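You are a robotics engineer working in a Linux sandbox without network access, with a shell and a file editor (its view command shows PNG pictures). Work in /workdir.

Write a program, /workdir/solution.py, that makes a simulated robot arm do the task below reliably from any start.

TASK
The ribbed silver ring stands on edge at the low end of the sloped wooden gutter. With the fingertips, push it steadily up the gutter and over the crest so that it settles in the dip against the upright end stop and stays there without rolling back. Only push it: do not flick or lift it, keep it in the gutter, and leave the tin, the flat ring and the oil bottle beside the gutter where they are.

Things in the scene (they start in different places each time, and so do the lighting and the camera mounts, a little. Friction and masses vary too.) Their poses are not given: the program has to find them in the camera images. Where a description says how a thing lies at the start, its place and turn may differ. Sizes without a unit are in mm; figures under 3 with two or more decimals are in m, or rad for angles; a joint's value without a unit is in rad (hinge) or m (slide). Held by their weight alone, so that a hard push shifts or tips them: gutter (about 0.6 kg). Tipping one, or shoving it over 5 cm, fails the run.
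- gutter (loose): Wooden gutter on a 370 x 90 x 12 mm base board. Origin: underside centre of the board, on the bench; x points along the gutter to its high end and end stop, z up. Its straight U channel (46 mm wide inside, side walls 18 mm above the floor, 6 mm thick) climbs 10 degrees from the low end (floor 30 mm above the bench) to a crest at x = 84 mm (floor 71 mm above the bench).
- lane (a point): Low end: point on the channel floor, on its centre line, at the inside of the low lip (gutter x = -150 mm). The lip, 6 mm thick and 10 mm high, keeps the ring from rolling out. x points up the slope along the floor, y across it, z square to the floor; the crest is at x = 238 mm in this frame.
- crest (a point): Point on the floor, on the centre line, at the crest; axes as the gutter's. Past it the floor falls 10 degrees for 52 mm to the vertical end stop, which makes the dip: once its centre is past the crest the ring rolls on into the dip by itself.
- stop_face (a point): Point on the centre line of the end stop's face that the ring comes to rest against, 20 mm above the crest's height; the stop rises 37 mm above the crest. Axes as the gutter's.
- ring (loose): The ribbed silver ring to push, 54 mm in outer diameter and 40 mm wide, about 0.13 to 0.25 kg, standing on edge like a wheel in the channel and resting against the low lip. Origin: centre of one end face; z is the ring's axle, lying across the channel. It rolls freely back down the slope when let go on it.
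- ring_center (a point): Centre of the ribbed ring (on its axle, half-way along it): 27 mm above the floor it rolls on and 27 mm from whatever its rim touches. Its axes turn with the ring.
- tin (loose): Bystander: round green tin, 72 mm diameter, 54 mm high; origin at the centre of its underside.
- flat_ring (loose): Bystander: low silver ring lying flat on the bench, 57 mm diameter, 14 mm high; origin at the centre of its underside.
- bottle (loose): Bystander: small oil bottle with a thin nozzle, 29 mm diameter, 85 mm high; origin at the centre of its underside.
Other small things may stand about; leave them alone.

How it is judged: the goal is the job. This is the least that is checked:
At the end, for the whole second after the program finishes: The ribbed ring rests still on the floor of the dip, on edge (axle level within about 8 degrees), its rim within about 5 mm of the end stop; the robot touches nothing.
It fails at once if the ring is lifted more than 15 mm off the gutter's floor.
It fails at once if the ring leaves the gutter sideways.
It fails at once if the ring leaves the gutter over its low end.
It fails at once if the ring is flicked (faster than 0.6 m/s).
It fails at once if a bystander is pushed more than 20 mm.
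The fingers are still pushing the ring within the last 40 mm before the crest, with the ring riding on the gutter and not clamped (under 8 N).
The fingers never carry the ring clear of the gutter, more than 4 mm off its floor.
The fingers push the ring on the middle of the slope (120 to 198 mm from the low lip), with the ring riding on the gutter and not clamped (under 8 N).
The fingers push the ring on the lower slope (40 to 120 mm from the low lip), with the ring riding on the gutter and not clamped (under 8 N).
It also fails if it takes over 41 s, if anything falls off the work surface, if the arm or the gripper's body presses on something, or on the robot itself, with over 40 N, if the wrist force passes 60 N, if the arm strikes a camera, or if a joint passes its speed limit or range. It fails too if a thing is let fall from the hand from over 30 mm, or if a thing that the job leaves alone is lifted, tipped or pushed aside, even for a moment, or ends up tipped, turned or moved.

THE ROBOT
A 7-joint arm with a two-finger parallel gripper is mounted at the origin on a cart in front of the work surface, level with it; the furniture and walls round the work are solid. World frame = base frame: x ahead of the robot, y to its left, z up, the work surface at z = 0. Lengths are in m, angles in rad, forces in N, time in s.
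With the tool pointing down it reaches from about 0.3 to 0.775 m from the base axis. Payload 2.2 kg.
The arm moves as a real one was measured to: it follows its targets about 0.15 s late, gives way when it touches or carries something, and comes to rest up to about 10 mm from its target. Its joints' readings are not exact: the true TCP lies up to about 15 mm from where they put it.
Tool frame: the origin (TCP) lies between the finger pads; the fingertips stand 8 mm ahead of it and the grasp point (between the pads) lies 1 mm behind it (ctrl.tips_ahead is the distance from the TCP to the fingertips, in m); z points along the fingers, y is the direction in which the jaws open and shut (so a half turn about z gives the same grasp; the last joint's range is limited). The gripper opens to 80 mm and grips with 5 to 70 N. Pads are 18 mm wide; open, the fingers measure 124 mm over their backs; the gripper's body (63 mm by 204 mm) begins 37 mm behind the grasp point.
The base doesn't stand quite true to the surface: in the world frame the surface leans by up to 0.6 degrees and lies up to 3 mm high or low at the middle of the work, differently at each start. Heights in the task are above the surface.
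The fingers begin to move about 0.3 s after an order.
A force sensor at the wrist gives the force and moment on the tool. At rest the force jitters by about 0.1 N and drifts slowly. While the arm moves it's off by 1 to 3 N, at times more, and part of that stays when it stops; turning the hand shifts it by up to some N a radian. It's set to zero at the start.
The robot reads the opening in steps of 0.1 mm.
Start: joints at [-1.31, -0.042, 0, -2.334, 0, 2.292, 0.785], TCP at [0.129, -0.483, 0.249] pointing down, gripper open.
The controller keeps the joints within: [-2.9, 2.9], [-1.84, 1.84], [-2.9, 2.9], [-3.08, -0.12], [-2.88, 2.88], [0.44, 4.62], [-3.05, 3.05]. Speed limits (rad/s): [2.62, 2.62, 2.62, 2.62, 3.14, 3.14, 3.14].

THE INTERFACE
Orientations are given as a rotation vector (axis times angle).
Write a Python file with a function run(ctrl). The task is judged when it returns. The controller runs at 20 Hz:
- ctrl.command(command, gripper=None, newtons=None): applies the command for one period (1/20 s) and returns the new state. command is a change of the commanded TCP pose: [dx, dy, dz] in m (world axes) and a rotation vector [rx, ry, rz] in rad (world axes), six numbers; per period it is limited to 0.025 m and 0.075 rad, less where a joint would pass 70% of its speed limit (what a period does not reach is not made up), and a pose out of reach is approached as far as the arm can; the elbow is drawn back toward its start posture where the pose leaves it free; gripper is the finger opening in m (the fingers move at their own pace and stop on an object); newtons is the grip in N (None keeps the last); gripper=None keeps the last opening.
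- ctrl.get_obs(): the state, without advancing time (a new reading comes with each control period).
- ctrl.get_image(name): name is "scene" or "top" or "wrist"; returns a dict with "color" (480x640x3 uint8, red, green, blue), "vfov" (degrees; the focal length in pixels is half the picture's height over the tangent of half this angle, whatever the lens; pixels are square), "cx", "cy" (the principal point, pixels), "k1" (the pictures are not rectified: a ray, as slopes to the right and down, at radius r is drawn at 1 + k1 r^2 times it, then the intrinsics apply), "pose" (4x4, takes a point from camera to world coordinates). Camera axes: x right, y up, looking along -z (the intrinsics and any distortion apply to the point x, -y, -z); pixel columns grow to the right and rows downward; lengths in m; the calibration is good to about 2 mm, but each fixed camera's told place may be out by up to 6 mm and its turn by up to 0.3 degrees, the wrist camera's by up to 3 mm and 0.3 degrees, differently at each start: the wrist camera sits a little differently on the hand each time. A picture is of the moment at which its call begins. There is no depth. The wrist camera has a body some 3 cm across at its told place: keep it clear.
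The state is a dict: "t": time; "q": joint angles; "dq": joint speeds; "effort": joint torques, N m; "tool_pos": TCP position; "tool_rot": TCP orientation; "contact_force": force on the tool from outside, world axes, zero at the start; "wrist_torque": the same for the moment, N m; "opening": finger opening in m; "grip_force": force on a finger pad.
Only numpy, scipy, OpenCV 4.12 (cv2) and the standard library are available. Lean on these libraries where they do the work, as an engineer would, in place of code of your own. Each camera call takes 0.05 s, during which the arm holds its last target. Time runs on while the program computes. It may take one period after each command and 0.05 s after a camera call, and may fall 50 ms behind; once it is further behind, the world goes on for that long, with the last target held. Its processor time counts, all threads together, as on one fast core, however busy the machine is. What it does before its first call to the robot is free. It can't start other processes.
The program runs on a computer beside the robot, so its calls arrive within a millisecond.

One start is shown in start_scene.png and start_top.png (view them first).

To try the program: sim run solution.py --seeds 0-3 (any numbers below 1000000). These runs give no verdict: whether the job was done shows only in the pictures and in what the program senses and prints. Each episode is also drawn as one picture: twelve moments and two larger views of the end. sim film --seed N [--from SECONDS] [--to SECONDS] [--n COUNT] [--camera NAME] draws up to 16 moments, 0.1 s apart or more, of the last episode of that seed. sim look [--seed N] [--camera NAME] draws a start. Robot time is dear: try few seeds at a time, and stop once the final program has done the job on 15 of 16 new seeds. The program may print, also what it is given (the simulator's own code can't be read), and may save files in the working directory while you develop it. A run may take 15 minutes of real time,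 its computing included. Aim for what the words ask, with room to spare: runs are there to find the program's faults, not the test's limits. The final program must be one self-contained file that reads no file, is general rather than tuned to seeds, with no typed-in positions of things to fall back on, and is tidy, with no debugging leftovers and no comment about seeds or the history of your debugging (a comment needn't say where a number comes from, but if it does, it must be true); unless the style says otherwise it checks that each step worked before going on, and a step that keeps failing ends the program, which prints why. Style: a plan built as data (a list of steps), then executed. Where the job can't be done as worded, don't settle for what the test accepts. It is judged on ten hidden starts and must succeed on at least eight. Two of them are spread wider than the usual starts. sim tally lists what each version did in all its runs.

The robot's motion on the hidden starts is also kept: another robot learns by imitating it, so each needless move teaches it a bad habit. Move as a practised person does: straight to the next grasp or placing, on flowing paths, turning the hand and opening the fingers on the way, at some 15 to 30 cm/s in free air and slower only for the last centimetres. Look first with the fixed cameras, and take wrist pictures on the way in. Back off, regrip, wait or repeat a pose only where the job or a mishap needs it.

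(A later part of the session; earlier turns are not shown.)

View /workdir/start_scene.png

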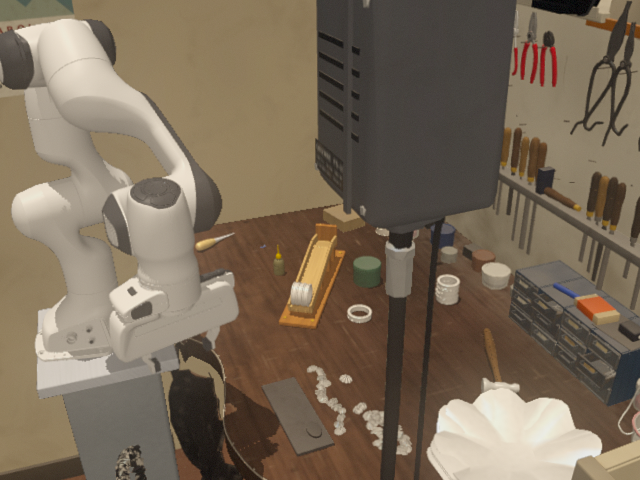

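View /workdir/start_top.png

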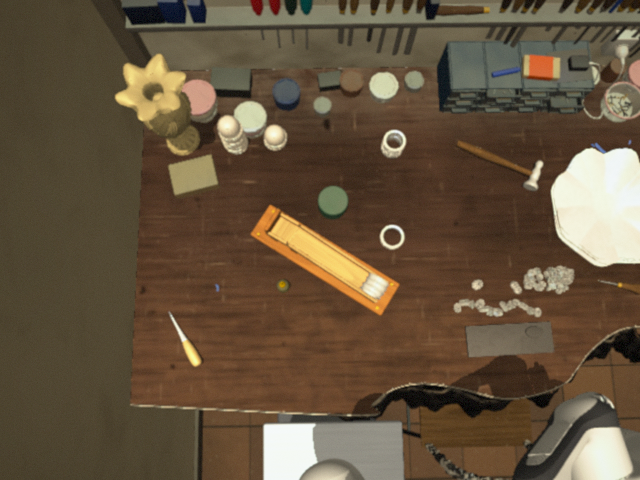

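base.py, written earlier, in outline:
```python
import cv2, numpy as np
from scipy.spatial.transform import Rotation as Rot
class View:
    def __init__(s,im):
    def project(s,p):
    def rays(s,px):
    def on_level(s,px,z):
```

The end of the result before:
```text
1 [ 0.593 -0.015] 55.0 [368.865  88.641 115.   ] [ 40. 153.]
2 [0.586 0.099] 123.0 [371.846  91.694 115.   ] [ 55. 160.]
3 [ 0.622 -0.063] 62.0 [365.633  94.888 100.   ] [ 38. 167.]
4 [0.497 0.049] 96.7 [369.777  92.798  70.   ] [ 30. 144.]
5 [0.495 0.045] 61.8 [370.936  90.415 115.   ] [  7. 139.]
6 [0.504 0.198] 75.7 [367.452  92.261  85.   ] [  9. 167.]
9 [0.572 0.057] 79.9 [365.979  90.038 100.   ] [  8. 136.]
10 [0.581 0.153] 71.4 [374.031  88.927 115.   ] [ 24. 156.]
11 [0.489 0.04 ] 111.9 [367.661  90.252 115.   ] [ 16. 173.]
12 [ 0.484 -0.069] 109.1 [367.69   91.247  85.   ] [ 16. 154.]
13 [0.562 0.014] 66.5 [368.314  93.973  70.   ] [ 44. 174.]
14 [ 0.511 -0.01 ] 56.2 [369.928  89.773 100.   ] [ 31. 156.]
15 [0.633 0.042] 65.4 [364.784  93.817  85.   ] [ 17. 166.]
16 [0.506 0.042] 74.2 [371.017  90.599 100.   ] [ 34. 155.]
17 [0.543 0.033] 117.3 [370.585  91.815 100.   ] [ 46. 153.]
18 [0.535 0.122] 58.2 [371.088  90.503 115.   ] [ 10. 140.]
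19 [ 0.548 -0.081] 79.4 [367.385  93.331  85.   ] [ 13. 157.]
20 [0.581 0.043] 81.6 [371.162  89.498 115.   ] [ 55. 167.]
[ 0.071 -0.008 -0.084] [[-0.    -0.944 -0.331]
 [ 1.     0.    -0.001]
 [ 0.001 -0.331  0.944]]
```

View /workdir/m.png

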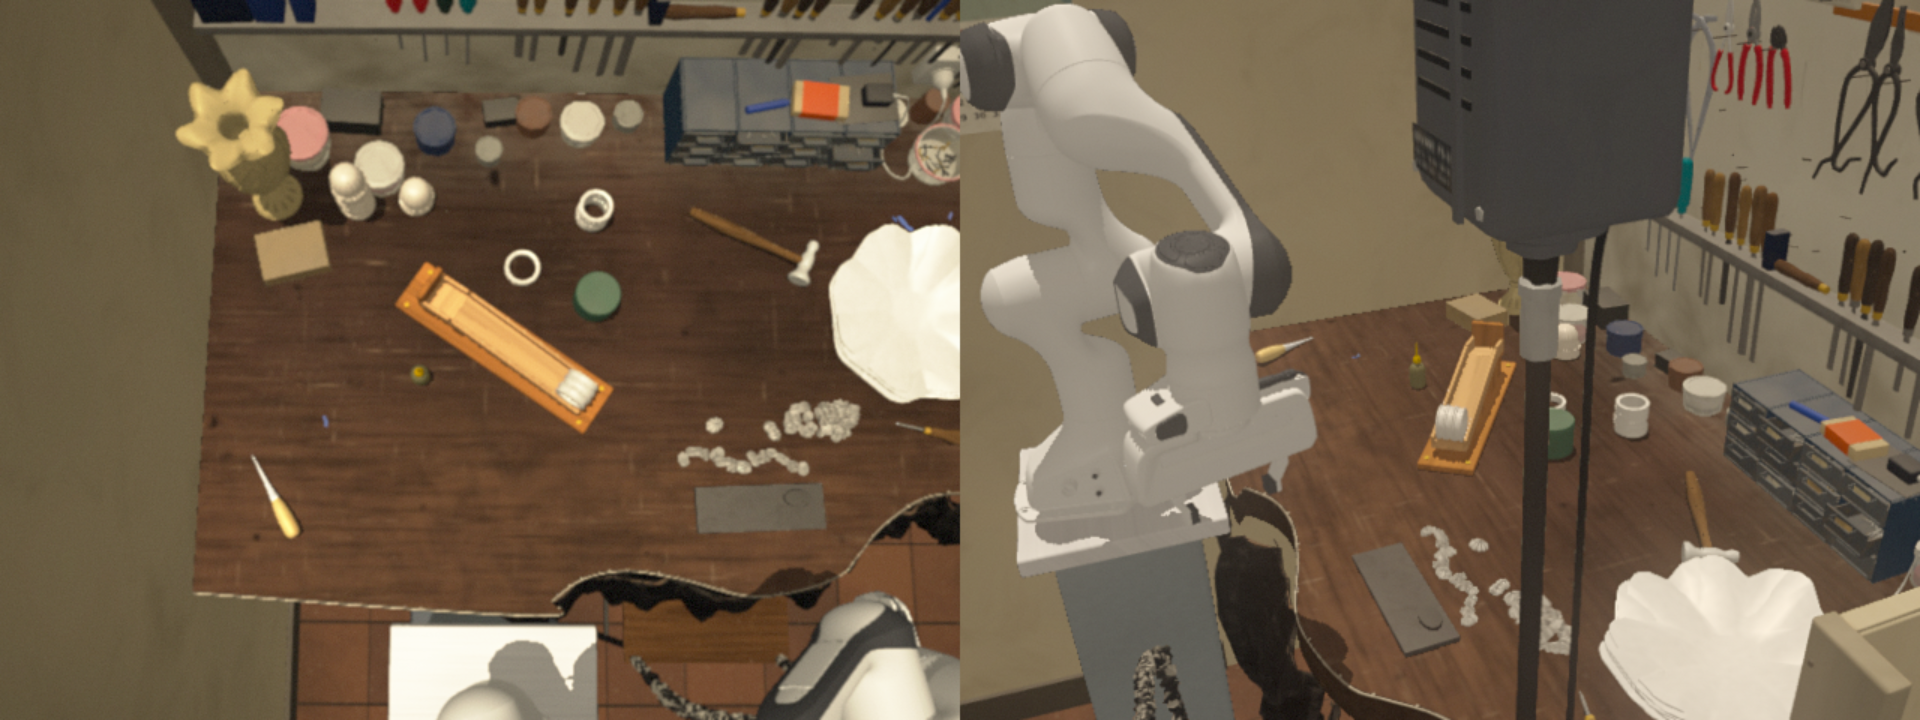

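```bash
cd /workdir; cat base.py > probe1.py; cat >> probe1.py <<'E'
import pickle,os
def ori(yaw,lean): return Rot.from_euler('ZYX',[yaw,-lean,np.pi])
def run(ctrl):
    top=ctrl.get_image('top'); ce,yaw,_,_=coarse(View(top))
    ims=[(ctrl.get_obs(),ctrl.get_image('wrist'))]; log=[]
    o=ctrl.get_obs(); st={'p':o['tool_pos'].copy(),'R':Rot.from_rotvec(o['tool_rot'])}
    x=st['R'].apply([1,0,0]); y0=np.arctan2(x[1],x[0]); p0=st['p'].copy()
    G=Rot.from_euler('z',yaw); W=lambda p:G.apply(p)+np.r_[ce,0]
    def go(p,R):
        o=ctrl.command(np.r_[p-st['p'],(R*st['R'].inv()).as_rotvec()],gripper=0.0,newtons=10)
        st['p'],st['R']=p,R; log.append((p,R.as_rotvec(),o))
    def pic(): ims.append((ctrl.get_obs(),ctrl.get_image('wrist')))
    L=np.radians(32)
    a=W([-0.19,0,0.16])
    for i in range(1,61):
        s=(1-np.cos(np.pi*i/60))/2; go(p0+(a-p0)*s,ori(y0+(yaw-y0)*s,L*s))
        if i in(48,54): pic()
    def line(b,n,hold=8):
        a=st['p']
        for i in range(1,n+1):
            s=(1-np.cos(np.pi*i/n))/2; go(a+(b-a)*s,st['R'])
        for i in range(hold): go(b,st['R'])
        pic()
    line(a,1)
    line(W([-0.19,0,0.11]),10)
    line(W([-0.185,0,0.07]),10); sc=ctrl.get_image('scene')
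    line(W([-0.185,0,0.125]),10)
    line(W([-0.05,0,0.125]),30)
    line(W([0.02,0,0.115]),20)
    line(W([0.06,0,0.11]),15)
    line(W([0.03,0,0.19]),15)
    pickle.dump(dict(top=top,ims=ims,log=log,sc=sc,ce=ce,yaw=yaw),open('data/p1_%d.pkl'%len(os.listdir('data')),'wb'))
E
sim run probe1.py --seeds 0-1; ls data; python3 -c "
from base import *
import pickle
np.set_printoptions(precision=1,suppress=True,linewidth=150)
for k in (1,2):
  d=pickle.load(open(f'data/p1_{k}.pkl','rb'))
  I=[i['color'] for o,i in d['ims']]+[d['sc']['color']]
  cv2.imwrite(f'm{k}.png',np.vstack([np.hstack(I[j:j+3]) for j in (0,3,6,9)])[...,::-1])
  for p,r,o in d['log'][::4]:
    print(round(o['t'],2),p*1000,(o['tool_pos']-p)*1000,np.degrees((Rot.from_rotvec(o['tool_rot'])*Rot.from_rotvec(r).inv()).as_rotvec()),o['contact_force'],round(o['opening'],4))
  for o,i in d['ims']:
    R=Rot.from_rotvec(o['tool_rot']).as_matrix();w=View(i)
    print(1000*R.T@(w.eye-o['tool_pos']),np.degrees(Rot.from_matrix(R.T@w.R).as_rotvec()),o['q'],w.f)
"
```

View /workdir/m1.png

```text
seed 0: ran (13.7 s)
  peaks (forces smoothed over 0.04 s; joint_speed as a share of its limit): {'wrist_N': 1.56, 'joint_speed': 0.46}
seed 1: ran (13.7 s)
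  peaks (forces smoothed over 0.04 s; joint_speed as a share of its limit): {'wrist_N': 2.15, 'joint_speed': 0.41}
seed 0 drawn, picture: /workdir/pics/film_3_0.png
seed 1 drawn, picture: /workdir/pics/film_3_1.png
2 run
p0_0.pkl
p1_1.pkl
p1_2.pkl
0.15 [ 129.  -482.1  248.5] [-0.2 -0.2  0.1] [ 0.1  0.  -0.1] [ 0.   0.1 -0.1] 0.0805
0.35 [ 134.8 -477.   247.1] [-5.4 -4.8  1.1] [ 0.7  0.2 -2.1] [-0.4  0.5  0.6] 0.0805
0.55 [ 148.1 -465.3  243.8] [-10.2 -10.5   0.3] [ 2.1  0.8 -5. ] [-0.6  0.2 -1. ] 0.0696
0.75 [ 168.3 -447.6  238.7] [-13.7 -17.1  -1.2] [ 3.   1.6 -7.4] [-2.2 -1.4  0.7] 0.0499
0.95 [ 194.6 -424.6  232.2] [-17.7 -21.3  -0.3] [ 3.2  2.6 -9.2] [-1.2 -1.3 -1. ] 0.0299
1.15 [ 225.7 -397.3  224.4] [-20.4 -23.2   0.7] [  3.3   3.2 -10.8] [ 0.3  0.1 -0.1] 0.0099
1.35 [ 260.4 -366.9  215.8] [-22.7 -24.2   1.1] [  3.1   3.7 -12. ] [-1.4  1.5 -2.4] 0.0005
1.55 [ 297.1 -334.7  206.6] [-24.2 -24.    1.7] [  2.7   4.1 -12.6] [-1.1  1.   0.3] 0.0005
1.75 [ 334.2 -302.2  197.4] [-25.1 -20.9   4.6] [  1.9   4.2 -12.6] [-0.8  1.1 -0.7] 0.0005
1.95 [ 370.1 -270.7  188.4] [-28.1 -16.4   9. ] [  1.1   3.9 -12.2] [ 1.1 -0.3 -1. ] 0.0005
2.15 [ 403.2 -241.7  180.2] [-29.9 -15.3   9.2] [ -0.5   3.3 -11.6] [-2.   0.6 -1. ] 0.0005
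2.35 [ 432.1 -216.4  173. ] [-27.7 -15.5   7.3] [ -1.8   2.9 -10.4] [-0.8 -0.3 -1.1] 0.0005
2.6 [ 455.4 -196.   167.1] [-17.4  -9.    4.6] [-1.7  2.  -6.3] [-0.6 -1.2 -0.7] 0.0005
2.8 [ 472.3 -181.2  162.9] [-18.  -11.2   3.7] [-2.1  1.9 -6.1] [-0.2 -1.1 -1.8] 0.0005
3.05 [ 481.9 -172.7  160.5] [-9.9 -5.6  2.1] [-1.7  1.1 -3.6] [-0.8 -1.6  0.3] 0.0005
3.25 [ 484.1 -170.8  160. ] [-5.2 -2.7  0.6] [-1.2  0.6 -1.8] [-0.5 -1.2 -0.2] 0.0005
3.45 [ 484.1 -170.8  160. ] [-3.  -1.8 -0.1] [-1.1  0.4 -1.1] [-1.  -1.1 -0.5] 0.0005
3.65 [ 484.1 -170.8  160. ] [-3.  -1.7 -0.1] [-1.1  0.4 -1. ] [-1.1 -1.  -0.5] 0.0005
3.9 [ 484.1 -170.8  142.7] [-3.3 -1.5 16.2] [-1.1  0.4 -0.8] [-0.7 -1.5 -0.2] 0.0005
4.1 [ 484.1 -170.8  114.8] [-7.8  2.3 25.4] [-0.2  1.1  0. ] [-0.6 -1.6  0.2] 0.0005
4.3 [ 484.1 -170.8  110. ] [-8.7  3.4  2. ] [0.2 1.6 0.4] [-0.8 -1.2 -1.2] 0.0005
4.5 [ 484.1 -170.8  110. ] [-4.1  1.9 -1.4] [0.2 1.3 0.4] [-0.4 -1.1 -0.7] 0.0005
4.75 [ 484.4 -170.4  106.2] [-3.3  1.   3.4] [0.3 1.1 0.4] [-1.  -1.3 -0.1] 0.0005
4.95 [ 486.  -168.1   83.8] [-4.8 -0.1 22.3] [0.3 1.  0.4] [-0.4 -1.1  0.6] 0.0005
5.15 [ 487.  -166.7   70. ] [-8.7  2.9 12.8] [0.2 1.4 0.5] [-3.1 -1.5 -2.3] 0.0005
5.35 [ 487.  -166.7   70. ] [-6.1  3.2 -1.1] [0.2 1.5 0.5] [-0.6 -0.8 -0.7] 0.0005
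5.55 [ 487.  -166.7   70. ] [-3.4  1.6  0.5] [0.3 1.1 0.4] [-0.7 -1.2 -0. ] 0.0005
5.85 [ 487.  -166.7   89. ] [ -2.6   1.6 -17.7] [0.4 1.  0.3] [-1.  -1.1 -1.1] 0.0005
6.05 [ 487.  -166.7  119.7] [  5.2  -2.9 -32.4] [-0.5 -0.4  0.1] [-0.8 -1.2 -1.2] 0.0005
6.25 [ 487.  -166.7  125. ] [10.8 -4.  -5.2] [-0.9 -1.3 -0.1] [-1.2 -1.6  1.3] 0.0005
6.45 [ 487.  -166.7  125. ] [ 4.6 -1.7 -1.7] [-0.9 -1.  -0.1] [-1.3 -0.7 -0.6] 0.0005
6.7 [ 487.8 -165.5  125. ] [ 2.3 -2.6 -2.8] [-0.8 -0.8 -0.2] [-0.7 -1.  -0.3] 0.0005
6.9 [ 494.4 -156.2  125. ] [ -3.5 -10.   -2.6] [-0.8 -0.8 -0. ] [-1.4 -1.6  0.6] 0.0005
7.1 [ 506.3 -139.1  125. ] [-10.7 -14.   -1.5] [-0.1 -0.6  0.5] [-0.8 -1.   0.2] 0.0005
7.3 [ 521.6 -117.2  125. ] [-15.7 -14.6   2. ] [ 0.6 -0.3  1.2] [-1.1 -1.2 -0.8] 0.0005
7.5 [537.6 -94.3 125. ] [-17.7 -14.    4.6] [ 0.5 -0.1  1.6] [-1.2 -0.8  0. ] 0.0005
7.7 [551.5 -74.4 125. ] [-16.7 -11.4   3.9] [0.3 0.1 1.7] [-0.9 -0.4 -1.2] 0.0005
7.9 [561.  -60.9 125. ] [-13.1  -7.1   3.2] [0.3 0.1 1.7] [-0.7  0.1  0.2] 0.0005
8.1 [564.3 -56.1 125. ] [-8.3 -1.5  2.7] [0.3 0.1 1.5] [-0.5 -0.5 -0. ] 0.0005
8.3 [564.3 -56.1 125. ] [-5.9  0.3  2.1] [0.3 0.1 1.3] [-0.7 -1.3 -0.4] 0.0005
8.5 [564.3 -56.1 125. ] [-5.8  0.2  2.1] [0.3 0.1 1.3] [-0.8 -1.1 -0.3] 0.0005
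8.75 [568.2 -50.6 124. ] [-9.5 -5.2  3.1] [0.3 0.1 1.3] [-0.9 -1.4 -0.3] 0.0005
8.95 [578.2 -36.3 121.5] [-15.2 -12.2   5.5] [0.5 0.1 1.4] [-2.5 -2.4 -0.8] 0.0005
9.15 [590.6 -18.5 118.5] [-16.8 -12.    6.5] [0.5 0.1 1.4] [-0.3 -1.2  0. ] 0.0005
9.35 [600.6  -4.2 116. ] [-14.6  -8.2   5.7] [ 0.6 -0.   1.2] [-0.3 -0.9 -0.6] 0.0005
9.55 [604.4   1.3 115. ] [-9.  -1.8  3.7] [ 0.8 -0.   1. ] [-0.3 -0.7 -0.9] 0.0005
9.75 [604.4   1.3 115. ] [-5.7  0.4  2.2] [ 0.7 -0.   0.8] [-0.9 -1.6 -0.4] 0.0005
9.95 [604.4   1.3 115. ] [-5.4  0.2  2.2] [ 0.7 -0.   0.8] [-0.9 -1.2 -0.3] 0.0005
10.2 [608.2   6.7 114.2] [-9.  -5.   3.1] [0.7 0.  0.8] [-1.2 -1.3 -0.4] 0.0005
10.4 [617.1  19.4 112.2] [-14.  -10.5   5.5] [0.8 0.  0.9] [-1.5 -1.  -0.1] 0.0005
10.6 [625.2  30.9 110.5] [-13.5  -7.7   5.5] [0.8 0.1 1. ] [-0.2 -1.4 -0.2] 0.0005
10.8 [627.4  34.1 110. ] [-8.2 -0.6  3.2] [0.7 0.1 1. ] [-1.3 -1.4 -0.2] 0.0005
11.0 [627.4  34.1 110. ] [-5.9  0.   2. ] [0.6 0.1 0.9] [-0.6 -1.2 -0.7] 0.0005
11.25 [627.2  33.8 110.9] [-5.5  0.1  1.2] [0.5 0.1 0.8] [-0.9 -1.1 -0.5] 0.0005
11.45 [623.1  27.9 130. ] [ -0.1   5.5 -16.9] [0.4 0.1 0.8] [-1.1 -1.1 -1.7] 0.0005
11.65 [616.1  18.  162.4] [ 13.5   7.2 -32.3] [-0.2 -1.1 -0. ] [ 0.2 -1.4  0.1] 0.0005
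11.85 [610.9  10.5 186.5] [ 17.6   4.7 -20. ] [-0.  -1.9 -0.3] [-1.1 -2.1  1. ] 0.0005
12.05 [610.2   9.5 190. ] [ 9.2 -0.3 -0.9] [-0.  -1.7 -0.2] [-1.1 -1.2 -0.1] 0.0005
12.25 [610.2   9.5 190. ] [ 4.4 -0.1 -1.9] [-0.1 -1.3 -0.1] [-0.9 -0.5 -0.7] 0.0005
[ 71.2  -7.6 -83.8] [-15.1 -15.2  89.1] [-1.3 -0.   0.  -2.3  0.   2.3  0.8] 508.3890805439337
[ 71.3  -7.5 -83.8] [-15.1 -15.2  89.1] [-0.6  0.   0.1 -2.5  0.8  2.6 -1. ] 508.3890805439337
[ 71.2  -7.6 -83.8] [-15.1 -15.2  89.1] [-0.6  0.1  0.1 -2.4  0.9  2.5 -1.2] 508.3890805439337
[ 71.2  -7.6 -83.8] [-15.1 -15.2  89.1] [-0.6  0.2  0.1 -2.4  0.9  2.4 -1.3] 508.3890805439337
[ 71.3  -7.6 -83.8] [-15.1 -15.2  89.1] [-0.6  0.3  0.1 -2.3  0.9  2.5 -1.4] 508.3890805439337
[ 71.2  -7.6 -83.8] [-15.1 -15.2  89.1] [-0.6  0.4  0.2 -2.3  1.   2.6 -1.5] 508.3890805439337
[ 71.2  -7.5 -83.8] [-15.1 -15.2  89.1] [-0.6  0.3  0.2 -2.3  0.9  2.5 -1.4] 508.3890805439337
[ 71.3  -7.6 -83.8] [-15.1 -15.2  89.1] [-0.5  0.3  0.3 -2.3  0.9  2.6 -1.2] 508.3890805439337
[ 71.2  -7.6 -83.8] [-15.1 -15.2  89.1] [-0.4  0.4  0.3 -2.2  0.9  2.7 -1.1] 508.3890805439337
[ 71.2  -7.5 -83.8] [-15.1 -15.2  89.1] [-0.3  0.5  0.4 -2.1  0.9  2.7 -1. ] 508.3890805439337
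[ 71.3  -7.6 -83.8] [-15.1 -15.2  89.1] [-0.4  0.3  0.3 -2.1  0.8  2.6 -0.9] 508.3890805439337
0.15 [ 129.1 -482.   248.5] [-0.4 -0.3  0.1] [ 0.1  0.  -0.1] [ 0. -0. -0.] 0.0805
0.35 [ 137.6 -475.4  247.1] [-7.8 -6.1  1.1] [ 0.7  0.2 -3.2] [-0.8 -0.2  0.6] 0.0805
0.55 [ 157.2 -460.4  243.8] [-14.9 -13.6  -0.1] [ 2.2  0.9 -7.2] [0.1 1.2 1. ] 0.0696
0.75 [ 187.  -437.5  238.7] [-20.4 -21.3  -1.3] [  2.9   1.9 -10.7] [ 0.4  0.4 -2.4] 0.0499
0.95 [ 225.6 -407.7  232.2] [-25.7 -25.7  -0.1] [  3.    2.9 -13.6] [ 0.3 -0.   0. ] 0.0299
1.15 [ 271.4 -372.5  224.4] [-30.2 -27.8   1.2] [  2.7   3.6 -16.1] [-2.  -0.9 -2.1] 0.0099
1.35 [ 322.4 -333.2  215.8] [-34.5 -28.6   2.4] [  2.    4.3 -18.6] [0.  0.4 0.7] 0.0005
1.55 [ 376.4 -291.7  206.6] [-39.9 -26.2   8.1] [  0.8   4.8 -21.9] [0.1 1.5 0.9] 0.0005
1.75 [ 431.  -249.7  197.4] [-46.3 -22.8  11.3] [ -1.    5.  -25.4] [-1.1  2.  -0.9] 0.0005
1.95 [ 483.8 -209.1  188.4] [-45.7 -24.8  11.9] [ -3.6   4.1 -28.7] [ 2.   2.2 -0.9] 0.0005
2.15 [ 532.4 -171.7  180.2] [-42.6 -23.2  10.3] [ -5.2   3.4 -30.2] [ 0.4  3.5 -0.6] 0.0005
2.35 [ 574.9 -139.   173. ] [-36.4 -17.8  11. ] [ -5.    2.2 -29.8] [-0.3  1.8  1.4] 0.0005
2.6 [ 609.3 -112.5  167.1] [-21.   -6.4   8.1] [ -4.6   1.4 -24. ] [0.1 3.1 1.4] 0.0005
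2.8 [634.1 -93.4 162.9] [-22.1  -9.9   5.2] [ -4.8   1.  -23.6] [-1.2 -0.2  1.7] 0.0005
3.05 [648.2 -82.6 160.5] [-11.1  -1.4   3.5] [ -4.5   0.9 -19.4] [-0.5 -0.1 -0.8] 0.0005
3.25 [651.5 -80.1 160. ] [-4.3  1.4  1.3] [ -4.    1.1 -16.4] [ 0.2  1.5 -0.6] 0.0005
3.45 [651.5 -80.1 160. ] [-0.5  2.3  0.4] [ -3.5   1.3 -15.2] [-0.6  1.   0.4] 0.0005
3.65 [651.5 -80.1 160. ] [-0.7  0.6  0.7] [ -3.6   1.4 -14.9] [-0.5  0.7 -0.1] 0.0005
3.9 [651.5 -80.1 142.7] [-1.   0.6 16.4] [ -3.8   1.5 -14.6] [-1.   0.9  0.8] 0.0005
4.1 [651.5 -80.1 114.8] [-5.8  0.7 24.8] [ -3.7   2.7 -14.1] [-1.3  0.9  0.7] 0.0005
4.3 [651.5 -80.1 110. ] [-7.6  1.2  0.3] [ -3.5   3.2 -13.9] [-0.   0.9 -1.5] 0.0005
4.5 [651.5 -80.1 110. ] [-3.9  0.8 -0.3] [ -3.5   2.8 -13.9] [-0.2  1.   1. ] 0.0005
4.75 [651.2 -79.7 106.2] [-2.5 -0.2  4.2] [ -3.8   2.7 -13.8] [-0.4  0.9  0.3] 0.0005
4.95 [649.7 -77.3  83.8] [-2.4 -2.5 22.1] [ -3.9   2.9 -13.6] [-1.2 -0.2  1.2] 0.0005
5.15 [648.8 -75.8  70. ] [-4.4 -1.  11.3] [ -3.9   3.3 -13.4] [ 1.  -3.2  5.6] 0.0005
5.35 [648.8 -75.8  70. ] [-4.8 -1.2 -0.4] [ -4.    3.2 -13.5] [-0.8 -0.3  0.4] 0.0005
5.55 [648.8 -75.8  70. ] [-3.9 -0.8  0.3] [ -4.    3.  -13.4] [-0.5  0.3  0.5] 0.0005
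5.85 [648.8 -75.8  89. ] [ -3.   -1.1 -18. ] [ -4.1   2.9 -13.4] [-1.   0.6 -0.5] 0.0005
6.05 [648.8 -75.8 119.7] [  4.5  -2.3 -30.4] [ -4.2   1.5 -13.6] [ 0.3 -0.5  0.4] 0.0005
6.25 [648.8 -75.8 125. ] [ 7.  -2.5 -2.1] [ -4.2   0.8 -12.9] [-0.3  1.6  2.9] 0.0005
6.45 [648.8 -75.8 125. ] [ 3.6 -2.3 -0.8] [ -4.2   1.2 -12.8] [-0.4  0.7 -0.5] 0.0005
6.7 [648.1 -74.6 125. ] [ 2.7 -3.5 -2.5] [ -4.1   1.5 -12.9] [-0.6  0.4  0.4] 0.0005
6.9 [642.  -64.9 125. ] [  8.3 -10.3  -3.1] [ -3.9   1.6 -12.8] [-0.4  0.1  0.1] 0.0005
7.1 [631.1 -47.1 125. ] [ 13.  -15.3  -5.7] [ -3.4   2.5 -12.2] [-0.8  0.8  0.3] 0.0005
7.3 [617.  -24.5 125. ] [ 16.1 -18.   -4.8] [ -3.2   3.1 -11.6] [-0.5 -1.  -0.4] 0.0005
7.5 [602.3  -0.7 125. ] [ 16.7 -17.3  -4.4] [ -3.2   3.2 -11.3] [-0.5 -0.1  1.4] 0.0005
7.7 [589.5  19.9 125. ] [ 14.2 -14.3  -4.4] [ -3.3   3.3 -11.3] [-1.   0.   0.6] 0.0005
7.9 [580.8  34.  125. ] [ 9.7 -9.5 -4.1] [ -3.4   3.2 -11.3] [-1.   0.8  0.5] 0.0005
8.1 [577.7  38.9 125. ] [ 4.1 -3.7 -3.7] [ -3.5   3.  -11.5] [-1.3  1.2  0.6] 0.0005
8.3 [577.7  38.9 125. ] [ 1.3 -1.6 -3.2] [ -3.6   2.8 -11.7] [-0.9  0.8  0.5] 0.0005
8.5 [577.7  38.9 125. ] [ 1.3 -1.4 -3.1] [ -3.6   2.8 -11.8] [-0.3  0.8  0.2] 0.0005
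8.75 [574.2  44.6 124. ] [ 4.5 -6.7 -2.4] [ -3.5   2.9 -11.9] [-0.2  0.3  0.4] 0.0005
8.95 [565.   59.5 121.5] [  9.4 -14.   -2.2] [ -3.3   3.1 -11.8] [-0.8  0.2 -0.2] 0.0005
9.15 [553.6  77.9 118.5] [ 11.3 -14.   -2.6] [ -3.3   3.2 -11.5] [-0.4  0.7  0.9] 0.0005
9.35 [544.4  92.7 116. ] [ 9.  -9.9 -2.9] [ -3.4   3.2 -11.4] [-1.1  0.1  0.3] 0.0005
9.55 [540.8  98.4 115. ] [ 3.8 -3.5 -3.7] [ -3.5   3.1 -11.5] [-0.5  1.6  0.5] 0.0005
9.75 [540.8  98.4 115. ] [ 1.2 -1.1 -3.7] [ -3.6   2.9 -11.6] [-0.6  0.4  0.6] 0.0005
9.95 [540.8  98.4 115. ] [ 1.3 -1.  -3.3] [ -3.5   2.8 -11.8] [-0.7  0.8  0.2] 0.0005
10.2 [537.4 104.  114.2] [ 4.5 -6.2 -2.7] [ -3.5   2.9 -11.9] [-0.3  0.4  0.9] 0.0005
10.4 [529.2 117.2 112.2] [  8.2 -12.2  -2.7] [ -3.3   3.1 -11.8] [ 0.1  0.2 -0. ] 0.0005
10.6 [521.8 129.2 110.5] [ 7.2 -8.7 -3.5] [ -3.4   3.2 -11.5] [ 0.6  0.7 -0. ] 0.0005
10.8 [519.8 132.4 110. ] [ 2.4 -1.7 -4.1] [ -3.5   3.  -11.5] [-1.3  1.7  0. ] 0.0005
11.0 [519.8 132.4 110. ] [ 1.2 -0.8 -3.6] [ -3.6   2.9 -11.7] [-0.5  0.4  0.3] 0.0005
11.25 [519.9 132.1 110.9] [ 1.1 -0.4 -4.3] [ -3.5   2.9 -11.8] [-0.3  0.7  0.3] 0.0005
11.45 [523.7 126.  130. ] [ -1.5   4.8 -21.3] [ -3.5   2.6 -11.9] [-0.7  0.5 -1.1] 0.0005
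11.65 [530.1 115.7 162.4] [  0.6   7.7 -33.2] [ -3.9   1.  -12.6] [-1.1 -0.4 -0.3] 0.0005
11.85 [534.9 108.  186.5] [  3.    5.7 -20. ] [ -3.7   0.5 -13.1] [-1.4  0.6  2.4] 0.0005
12.05 [535.6 106.9 190. ] [ 3.8  0.5 -2.2] [ -3.6   0.5 -13.2] [0.1 0.2 1.2] 0.0005
12.25 [535.6 106.9 190. ] [ 2.7  0.2 -1.6] [ -3.5   0.7 -13.2] [-0.5  0.9  0.3] 0.0005
[ 71.2  -7.5 -83.8] [-15.1 -15.2  89.1] [-1.3 -0.   0.  -2.3  0.   2.3  0.8] 508.3890805439337
[ 71.2  -7.6 -83.8] [-15.1 -15.2  89.1] [-0.6  0.3  0.3 -2.   0.4  2.3 -1.1] 508.3890805439337
[ 71.2  -7.6 -83.8] [-15.1 -15.2  89.1] [-0.5  0.5  0.3 -1.8  0.3  2.1 -1.3] 508.3890805439337
[ 71.2  -7.6 -83.8] [-15.1 -15.2  89.1] [-0.5  0.7  0.3 -1.5  0.2  1.9 -1.4] 508.3890805439337
[ 71.2  -7.6 -83.8] [-15.1 -15.2  89.1] [-0.4  0.8  0.3 -1.5  0.2  1.9 -1.4] 508.3890805439337
[ 71.3  -7.6 -83.8] [-15.1 -15.2  89.1] [-0.4  0.9  0.3 -1.5  0.2  2.  -1.4] 508.3890805439337
[ 71.3  -7.6 -83.8] [-15.1 -15.2  89.1] [-0.4  0.8  0.2 -1.5  0.2  1.9 -1.4] 508.3890805439337
[ 71.2  -7.6 -83.8] [-15.1 -15.2  89.1] [-0.3  0.5  0.3 -1.9  0.4  2.1 -1.4] 508.3890805439337
[ 71.3  -7.5 -83.8] [-15.1 -15.2  89.1] [-0.2  0.5  0.3 -2.   0.4  2.2 -1.4] 508.3890805439337
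[ 71.2  -7.6 -83.8] [-15.1 -15.2  89.1] [-0.2  0.4  0.3 -2.1  0.5  2.3 -1.4] 508.3890805439337
[ 71.2  -7.6 -83.8] [-15.1 -15.2  89.1] [-0.2  0.3  0.3 -2.1  0.5  2.1 -1.3] 508.3890805439337
```

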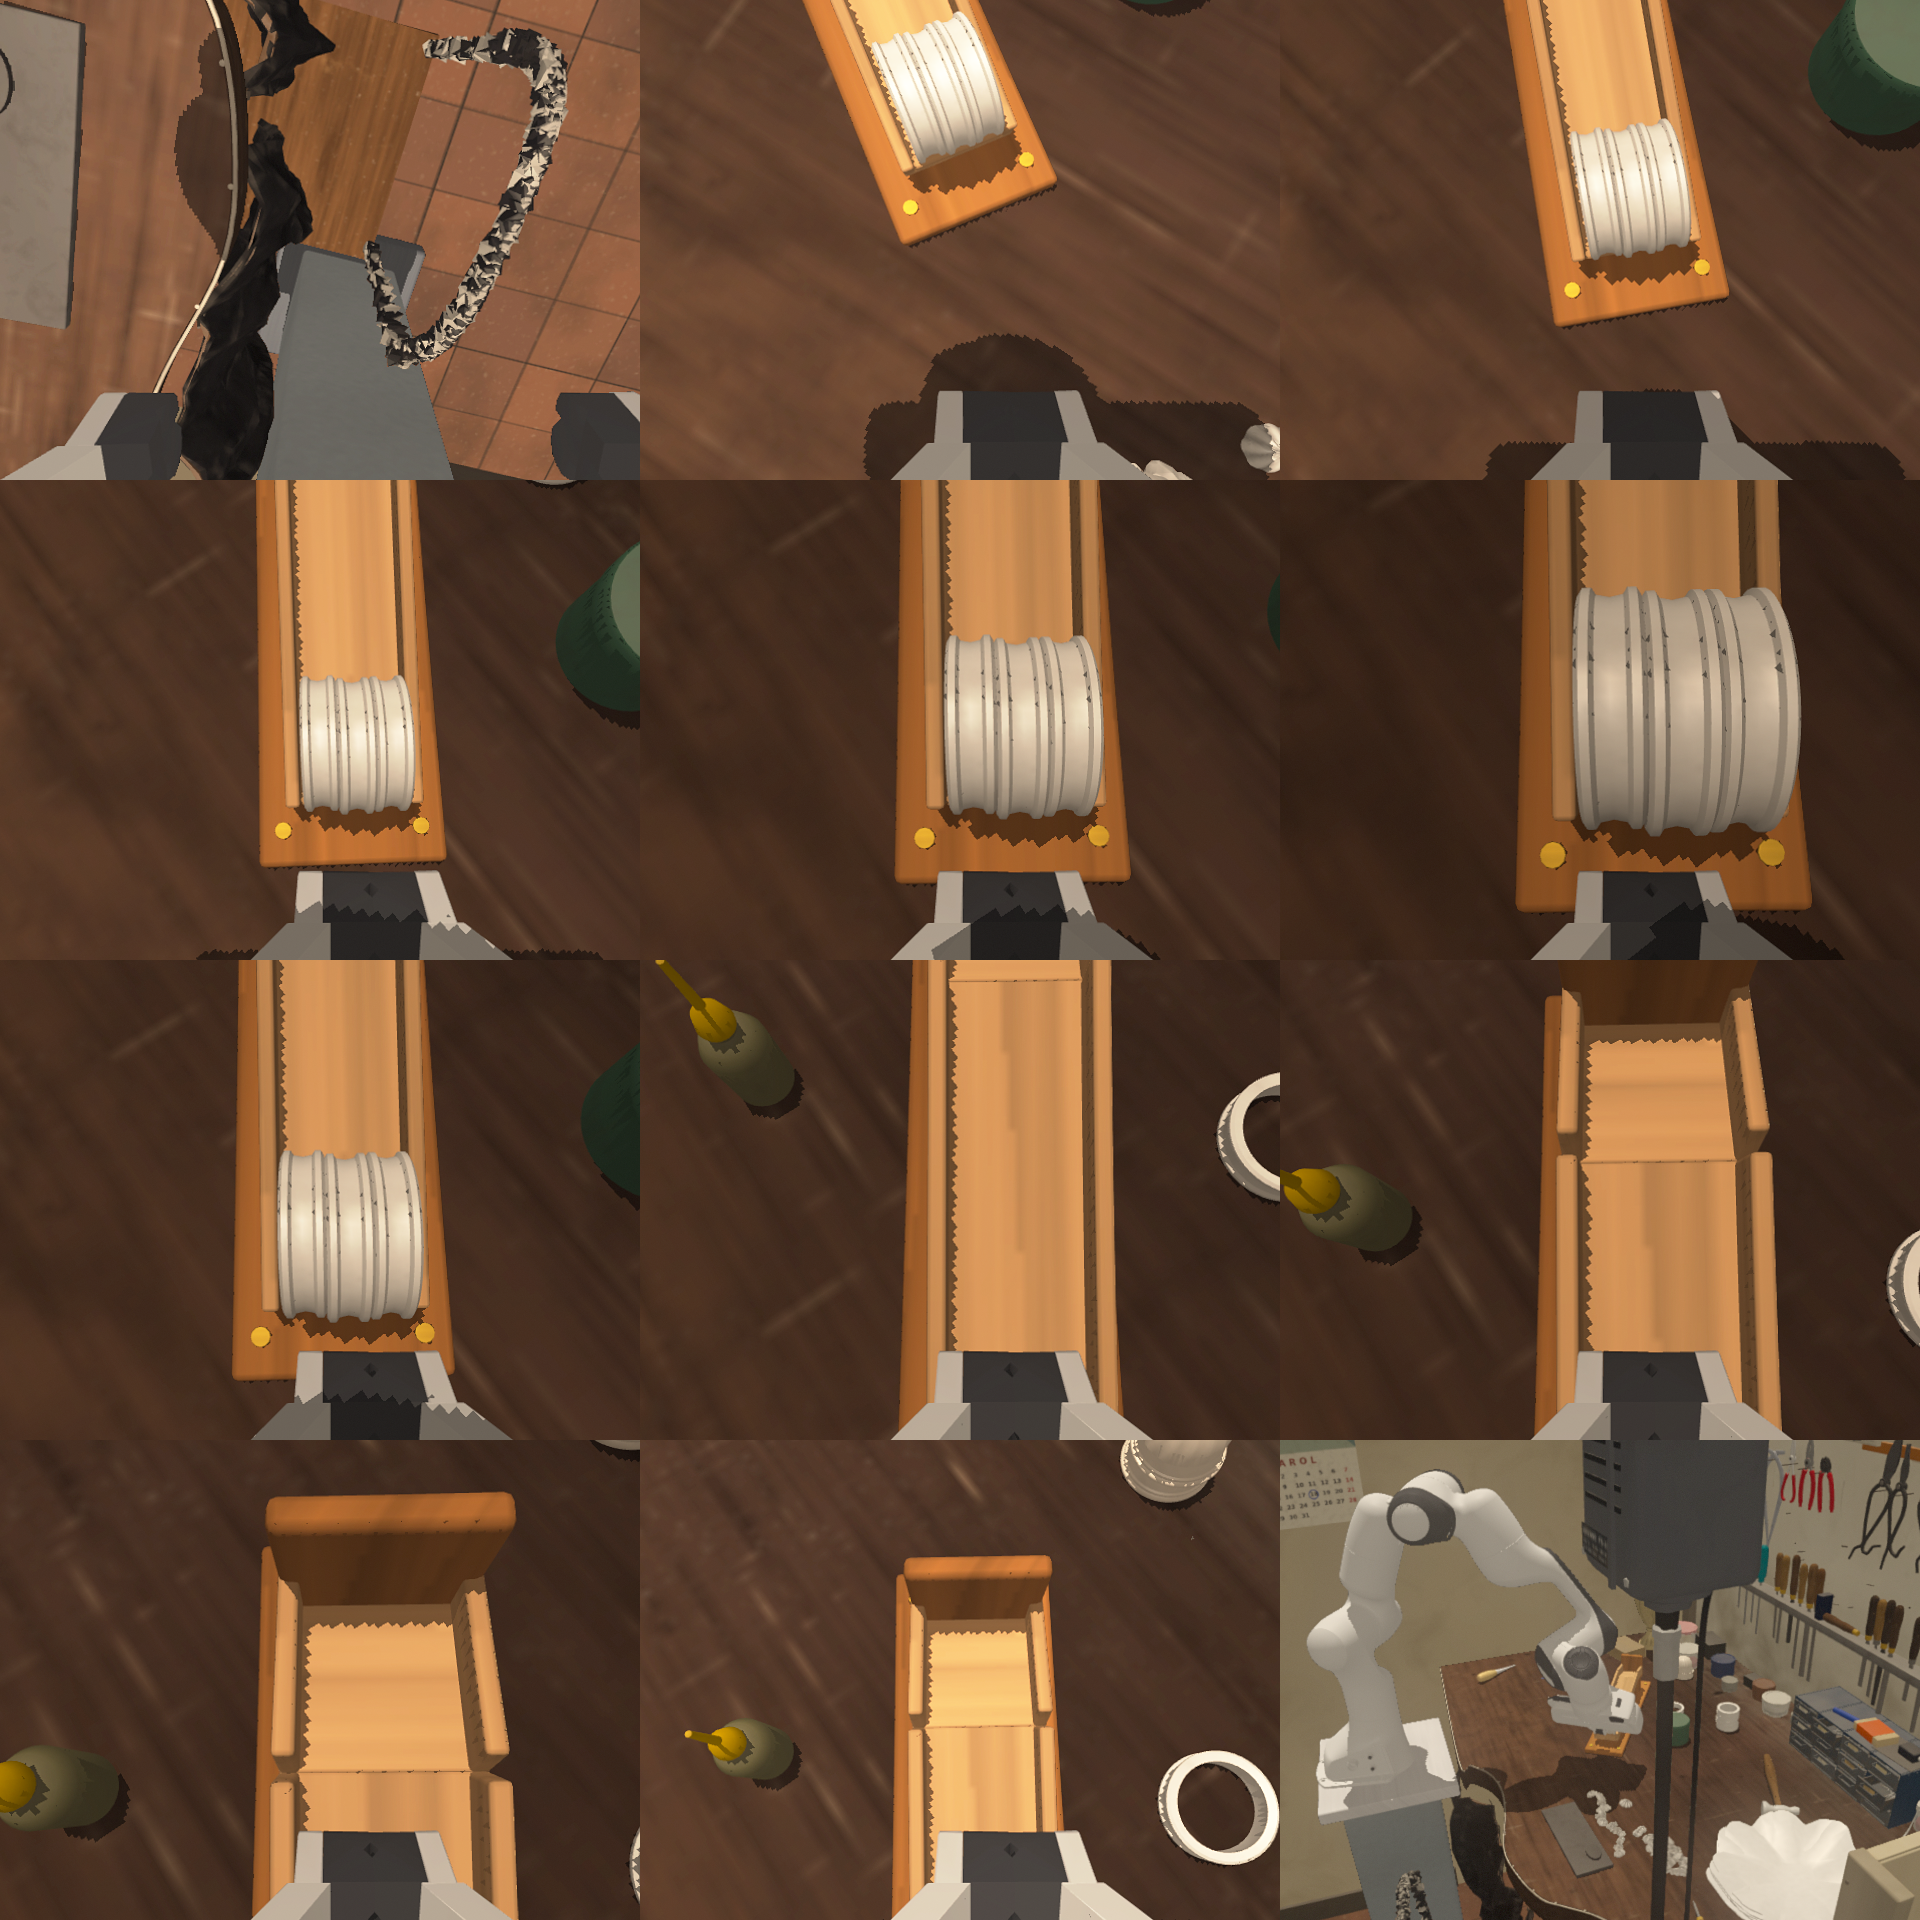

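```bash
cd /workdir; cat > t1.py <<'E'
from base import *
import pickle,time
from scipy.optimize import least_squares
np.set_printoptions(precision=1,suppress=True,linewidth=150)
A=np.linspace(0,2*np.pi,72,endpoint=False)
RIM=np.vstack([np.c_[r*np.cos(A),np.full(72,s*w),r*np.sin(A)] for s in(-1,1) for r,w in((.027,.0185),(.0255,.020))])
D=np.c_[np.cos(A[::2]),np.sin(A[::2])]
out=[]
for k in (1,2):
  d=pickle.load(open(f'data/p1_{k}.pkl','rb'))
  G=Rot.from_euler('z',d['yaw']); c0=G.apply([-.134,0,.0602])+np.r_[d['ce'],0]
  for o,im in d['ims'][1:7]:
    t=time.time()
    v=View(im); f=cv2.blur(v.rgb,(3,3)).astype(np.float32); ratio=f[...,2]/(f[...,0]+20)
    m=(ratio>0.5).astype(np.uint8); m[375:]=0
    m=cv2.morphologyEx(m,cv2.MORPH_OPEN,np.ones((3,3)));m=cv2.morphologyEx(m,cv2.MORPH_CLOSE,np.ones((7,7)))
    u=v.project(c0)
    c=max(cv2.findContours(m,0,2)[0],key=lambda c:cv2.pointPolygonTest(c,tuple(u),True))
    h=cv2.convexHull(c)[:,0]; S=h@D.T; sup=S.max(0)+.5; pt=h[S.argmax(0)]; ok=(pt[:,1]>1)&(pt[:,1]<373)
    mod=lambda x:v.project(Rot.from_euler('z',d['yaw']+x[3]).apply(RIM)+c0+x[:3])
    r=least_squares(lambda x:((mod(x)@D.T).max(0)-sup)[ok],np.zeros(4),x_scale=[.001,.001,.001,.02],loss='soft_l1')
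    print(G.inv().apply(r.x[:3])*1000,np.degrees(r.x[3]).round(1),r.fun.std().round(2),ok.sum(),round(time.time()-t,3))
    I=v.rgb.copy(); cv2.polylines(I,[cv2.convexHull(mod(r.x).round().astype(np.int32))],1,(0,255,0))
    out.append(np.vstack([I[:,200:540],cv2.applyColorMap((ratio*255).clip(0,255).astype(np.uint8),cv2.COLORMAP_JET)[:,200:540,::-1]]))
  # lag
  T=np.array([o['t'] for p,r,o in d['log']]);P=np.array([p for p,r,o in d['log']]);M=np.array([o['tool_pos'] for p,r,o in d['log']])
  idx=np.round((T-T[0])/.05).astype(int); U=P[np.searchsorted(idx,np.arange(idx[-1]+1),side='right')-1]
  n=10;Up=np.vstack([np.repeat(U[:1],n,0),U]); X=np.stack([Up[idx+n-j] for j in range(n)],-1)
  for ax in ([0,1],[2]):
    w=np.linalg.lstsq((X[:,ax,1:]-X[:,ax,:1]).reshape(-1,n-1),(M[:,ax]-X[:,ax,0]).ravel(),rcond=None)[0]; w=np.r_[1-w.sum(),w];print(w*100,w@np.arange(n))
cv2.imwrite('m.png',np.vstack([np.hstack(out[:6]),np.hstack(out[6:])])[...,::-1])
d=pickle.load(open('data/p0_0.pkl','rb'))
for i in list(range(1,7))+list(range(9,21)):
    v=View(dict(d['top'],color=cv2.imread(f'pics/look_{i}.png')[...,::-1].copy())); ce,yaw,_,_=coarse(v)
    hsv=cv2.cvtColor(v.rgb,cv2.COLOR_RGB2HSV); y,x=np.nonzero((hsv[...,1]>200)&(hsv[...,0]>18)&(hsv[...,0]<32)&(hsv[...,2]>100))
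    p=Rot.from_euler('z',-yaw).apply(v.on_level(np.c_[x,y],.058)-np.r_[ce,0]); p=p[(abs(p[:,1])>.07)&(abs(p[:,1])<.17)&(abs(p[:,0])<.2)]
    print(np.median(p,0)[:2]*1000,end=' ')
E
python3 t1.py
```

View /workdir/m.png

```text
[-10.5  -1.2   9. ] 1.4 1.06 36 0.015
[-10.2  -2.1   8.8] 1.4 0.94 36 0.007
[-10.   -2.7   8.4] 1.3 0.84 36 0.008
[-9.1 -2.6  7.4] 1.5 1.36 36 0.007
[-8.5 -2.7  6.9] 1.5 1.84 36 0.007
[-9.3 -2.9  7.8] 1.4 1.23 36 0.007
[ -6.7  31.9   6.8  29.1  31.6  25.1  13.9 -91.5  55.4   4.4] 3.1043094834394798
[  66.5 -122.2   56.5   35.2   29.1   28.3   28.6   36.6  -94.1   35.7] 3.493065823540048
[-16.7   4.8   3.6] 0.1 0.96 36 0.008
[-18.4   5.    3.8] -0.1 1.03 36 0.007
[-19.7   4.8   4.2] 0.4 1.06 31 0.007
[-18.8   4.3   4.5] 0.2 1.29 28 0.007
[-12.4   2.5   4.5] -3.1 1.77 28 0.009
[-18.6   3.7   4.2] 0.6 0.95 29 0.008
[-16.5  30.6  14.5  34.4  32.2  19.9   5.5 -30.4   0.2   9.6] 2.9944460773525132
[ -46.   121.4 -105.2   56.9   42.9   15.4   64.1    9.5 -115.2   56.3] 3.6610222982397675
[ 80.8 117.6] [-11.4 114.8] [ 91.8 122.4] [  6.9 119.5] [ 95.4 127.8] [ 19.7 111.7] [-23.7 105.7] [ 97.2 126.4] [  1.7 116.6] [ 11.6 119.2] [-12.5 120.4] [ 56.5 114.5] [ 27.9 127.7] [ 37.3 105. ] [  0.4 119.2] [ 21.1 107.3] [ 55.8 104.3] [ 42.2 121. ]
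```

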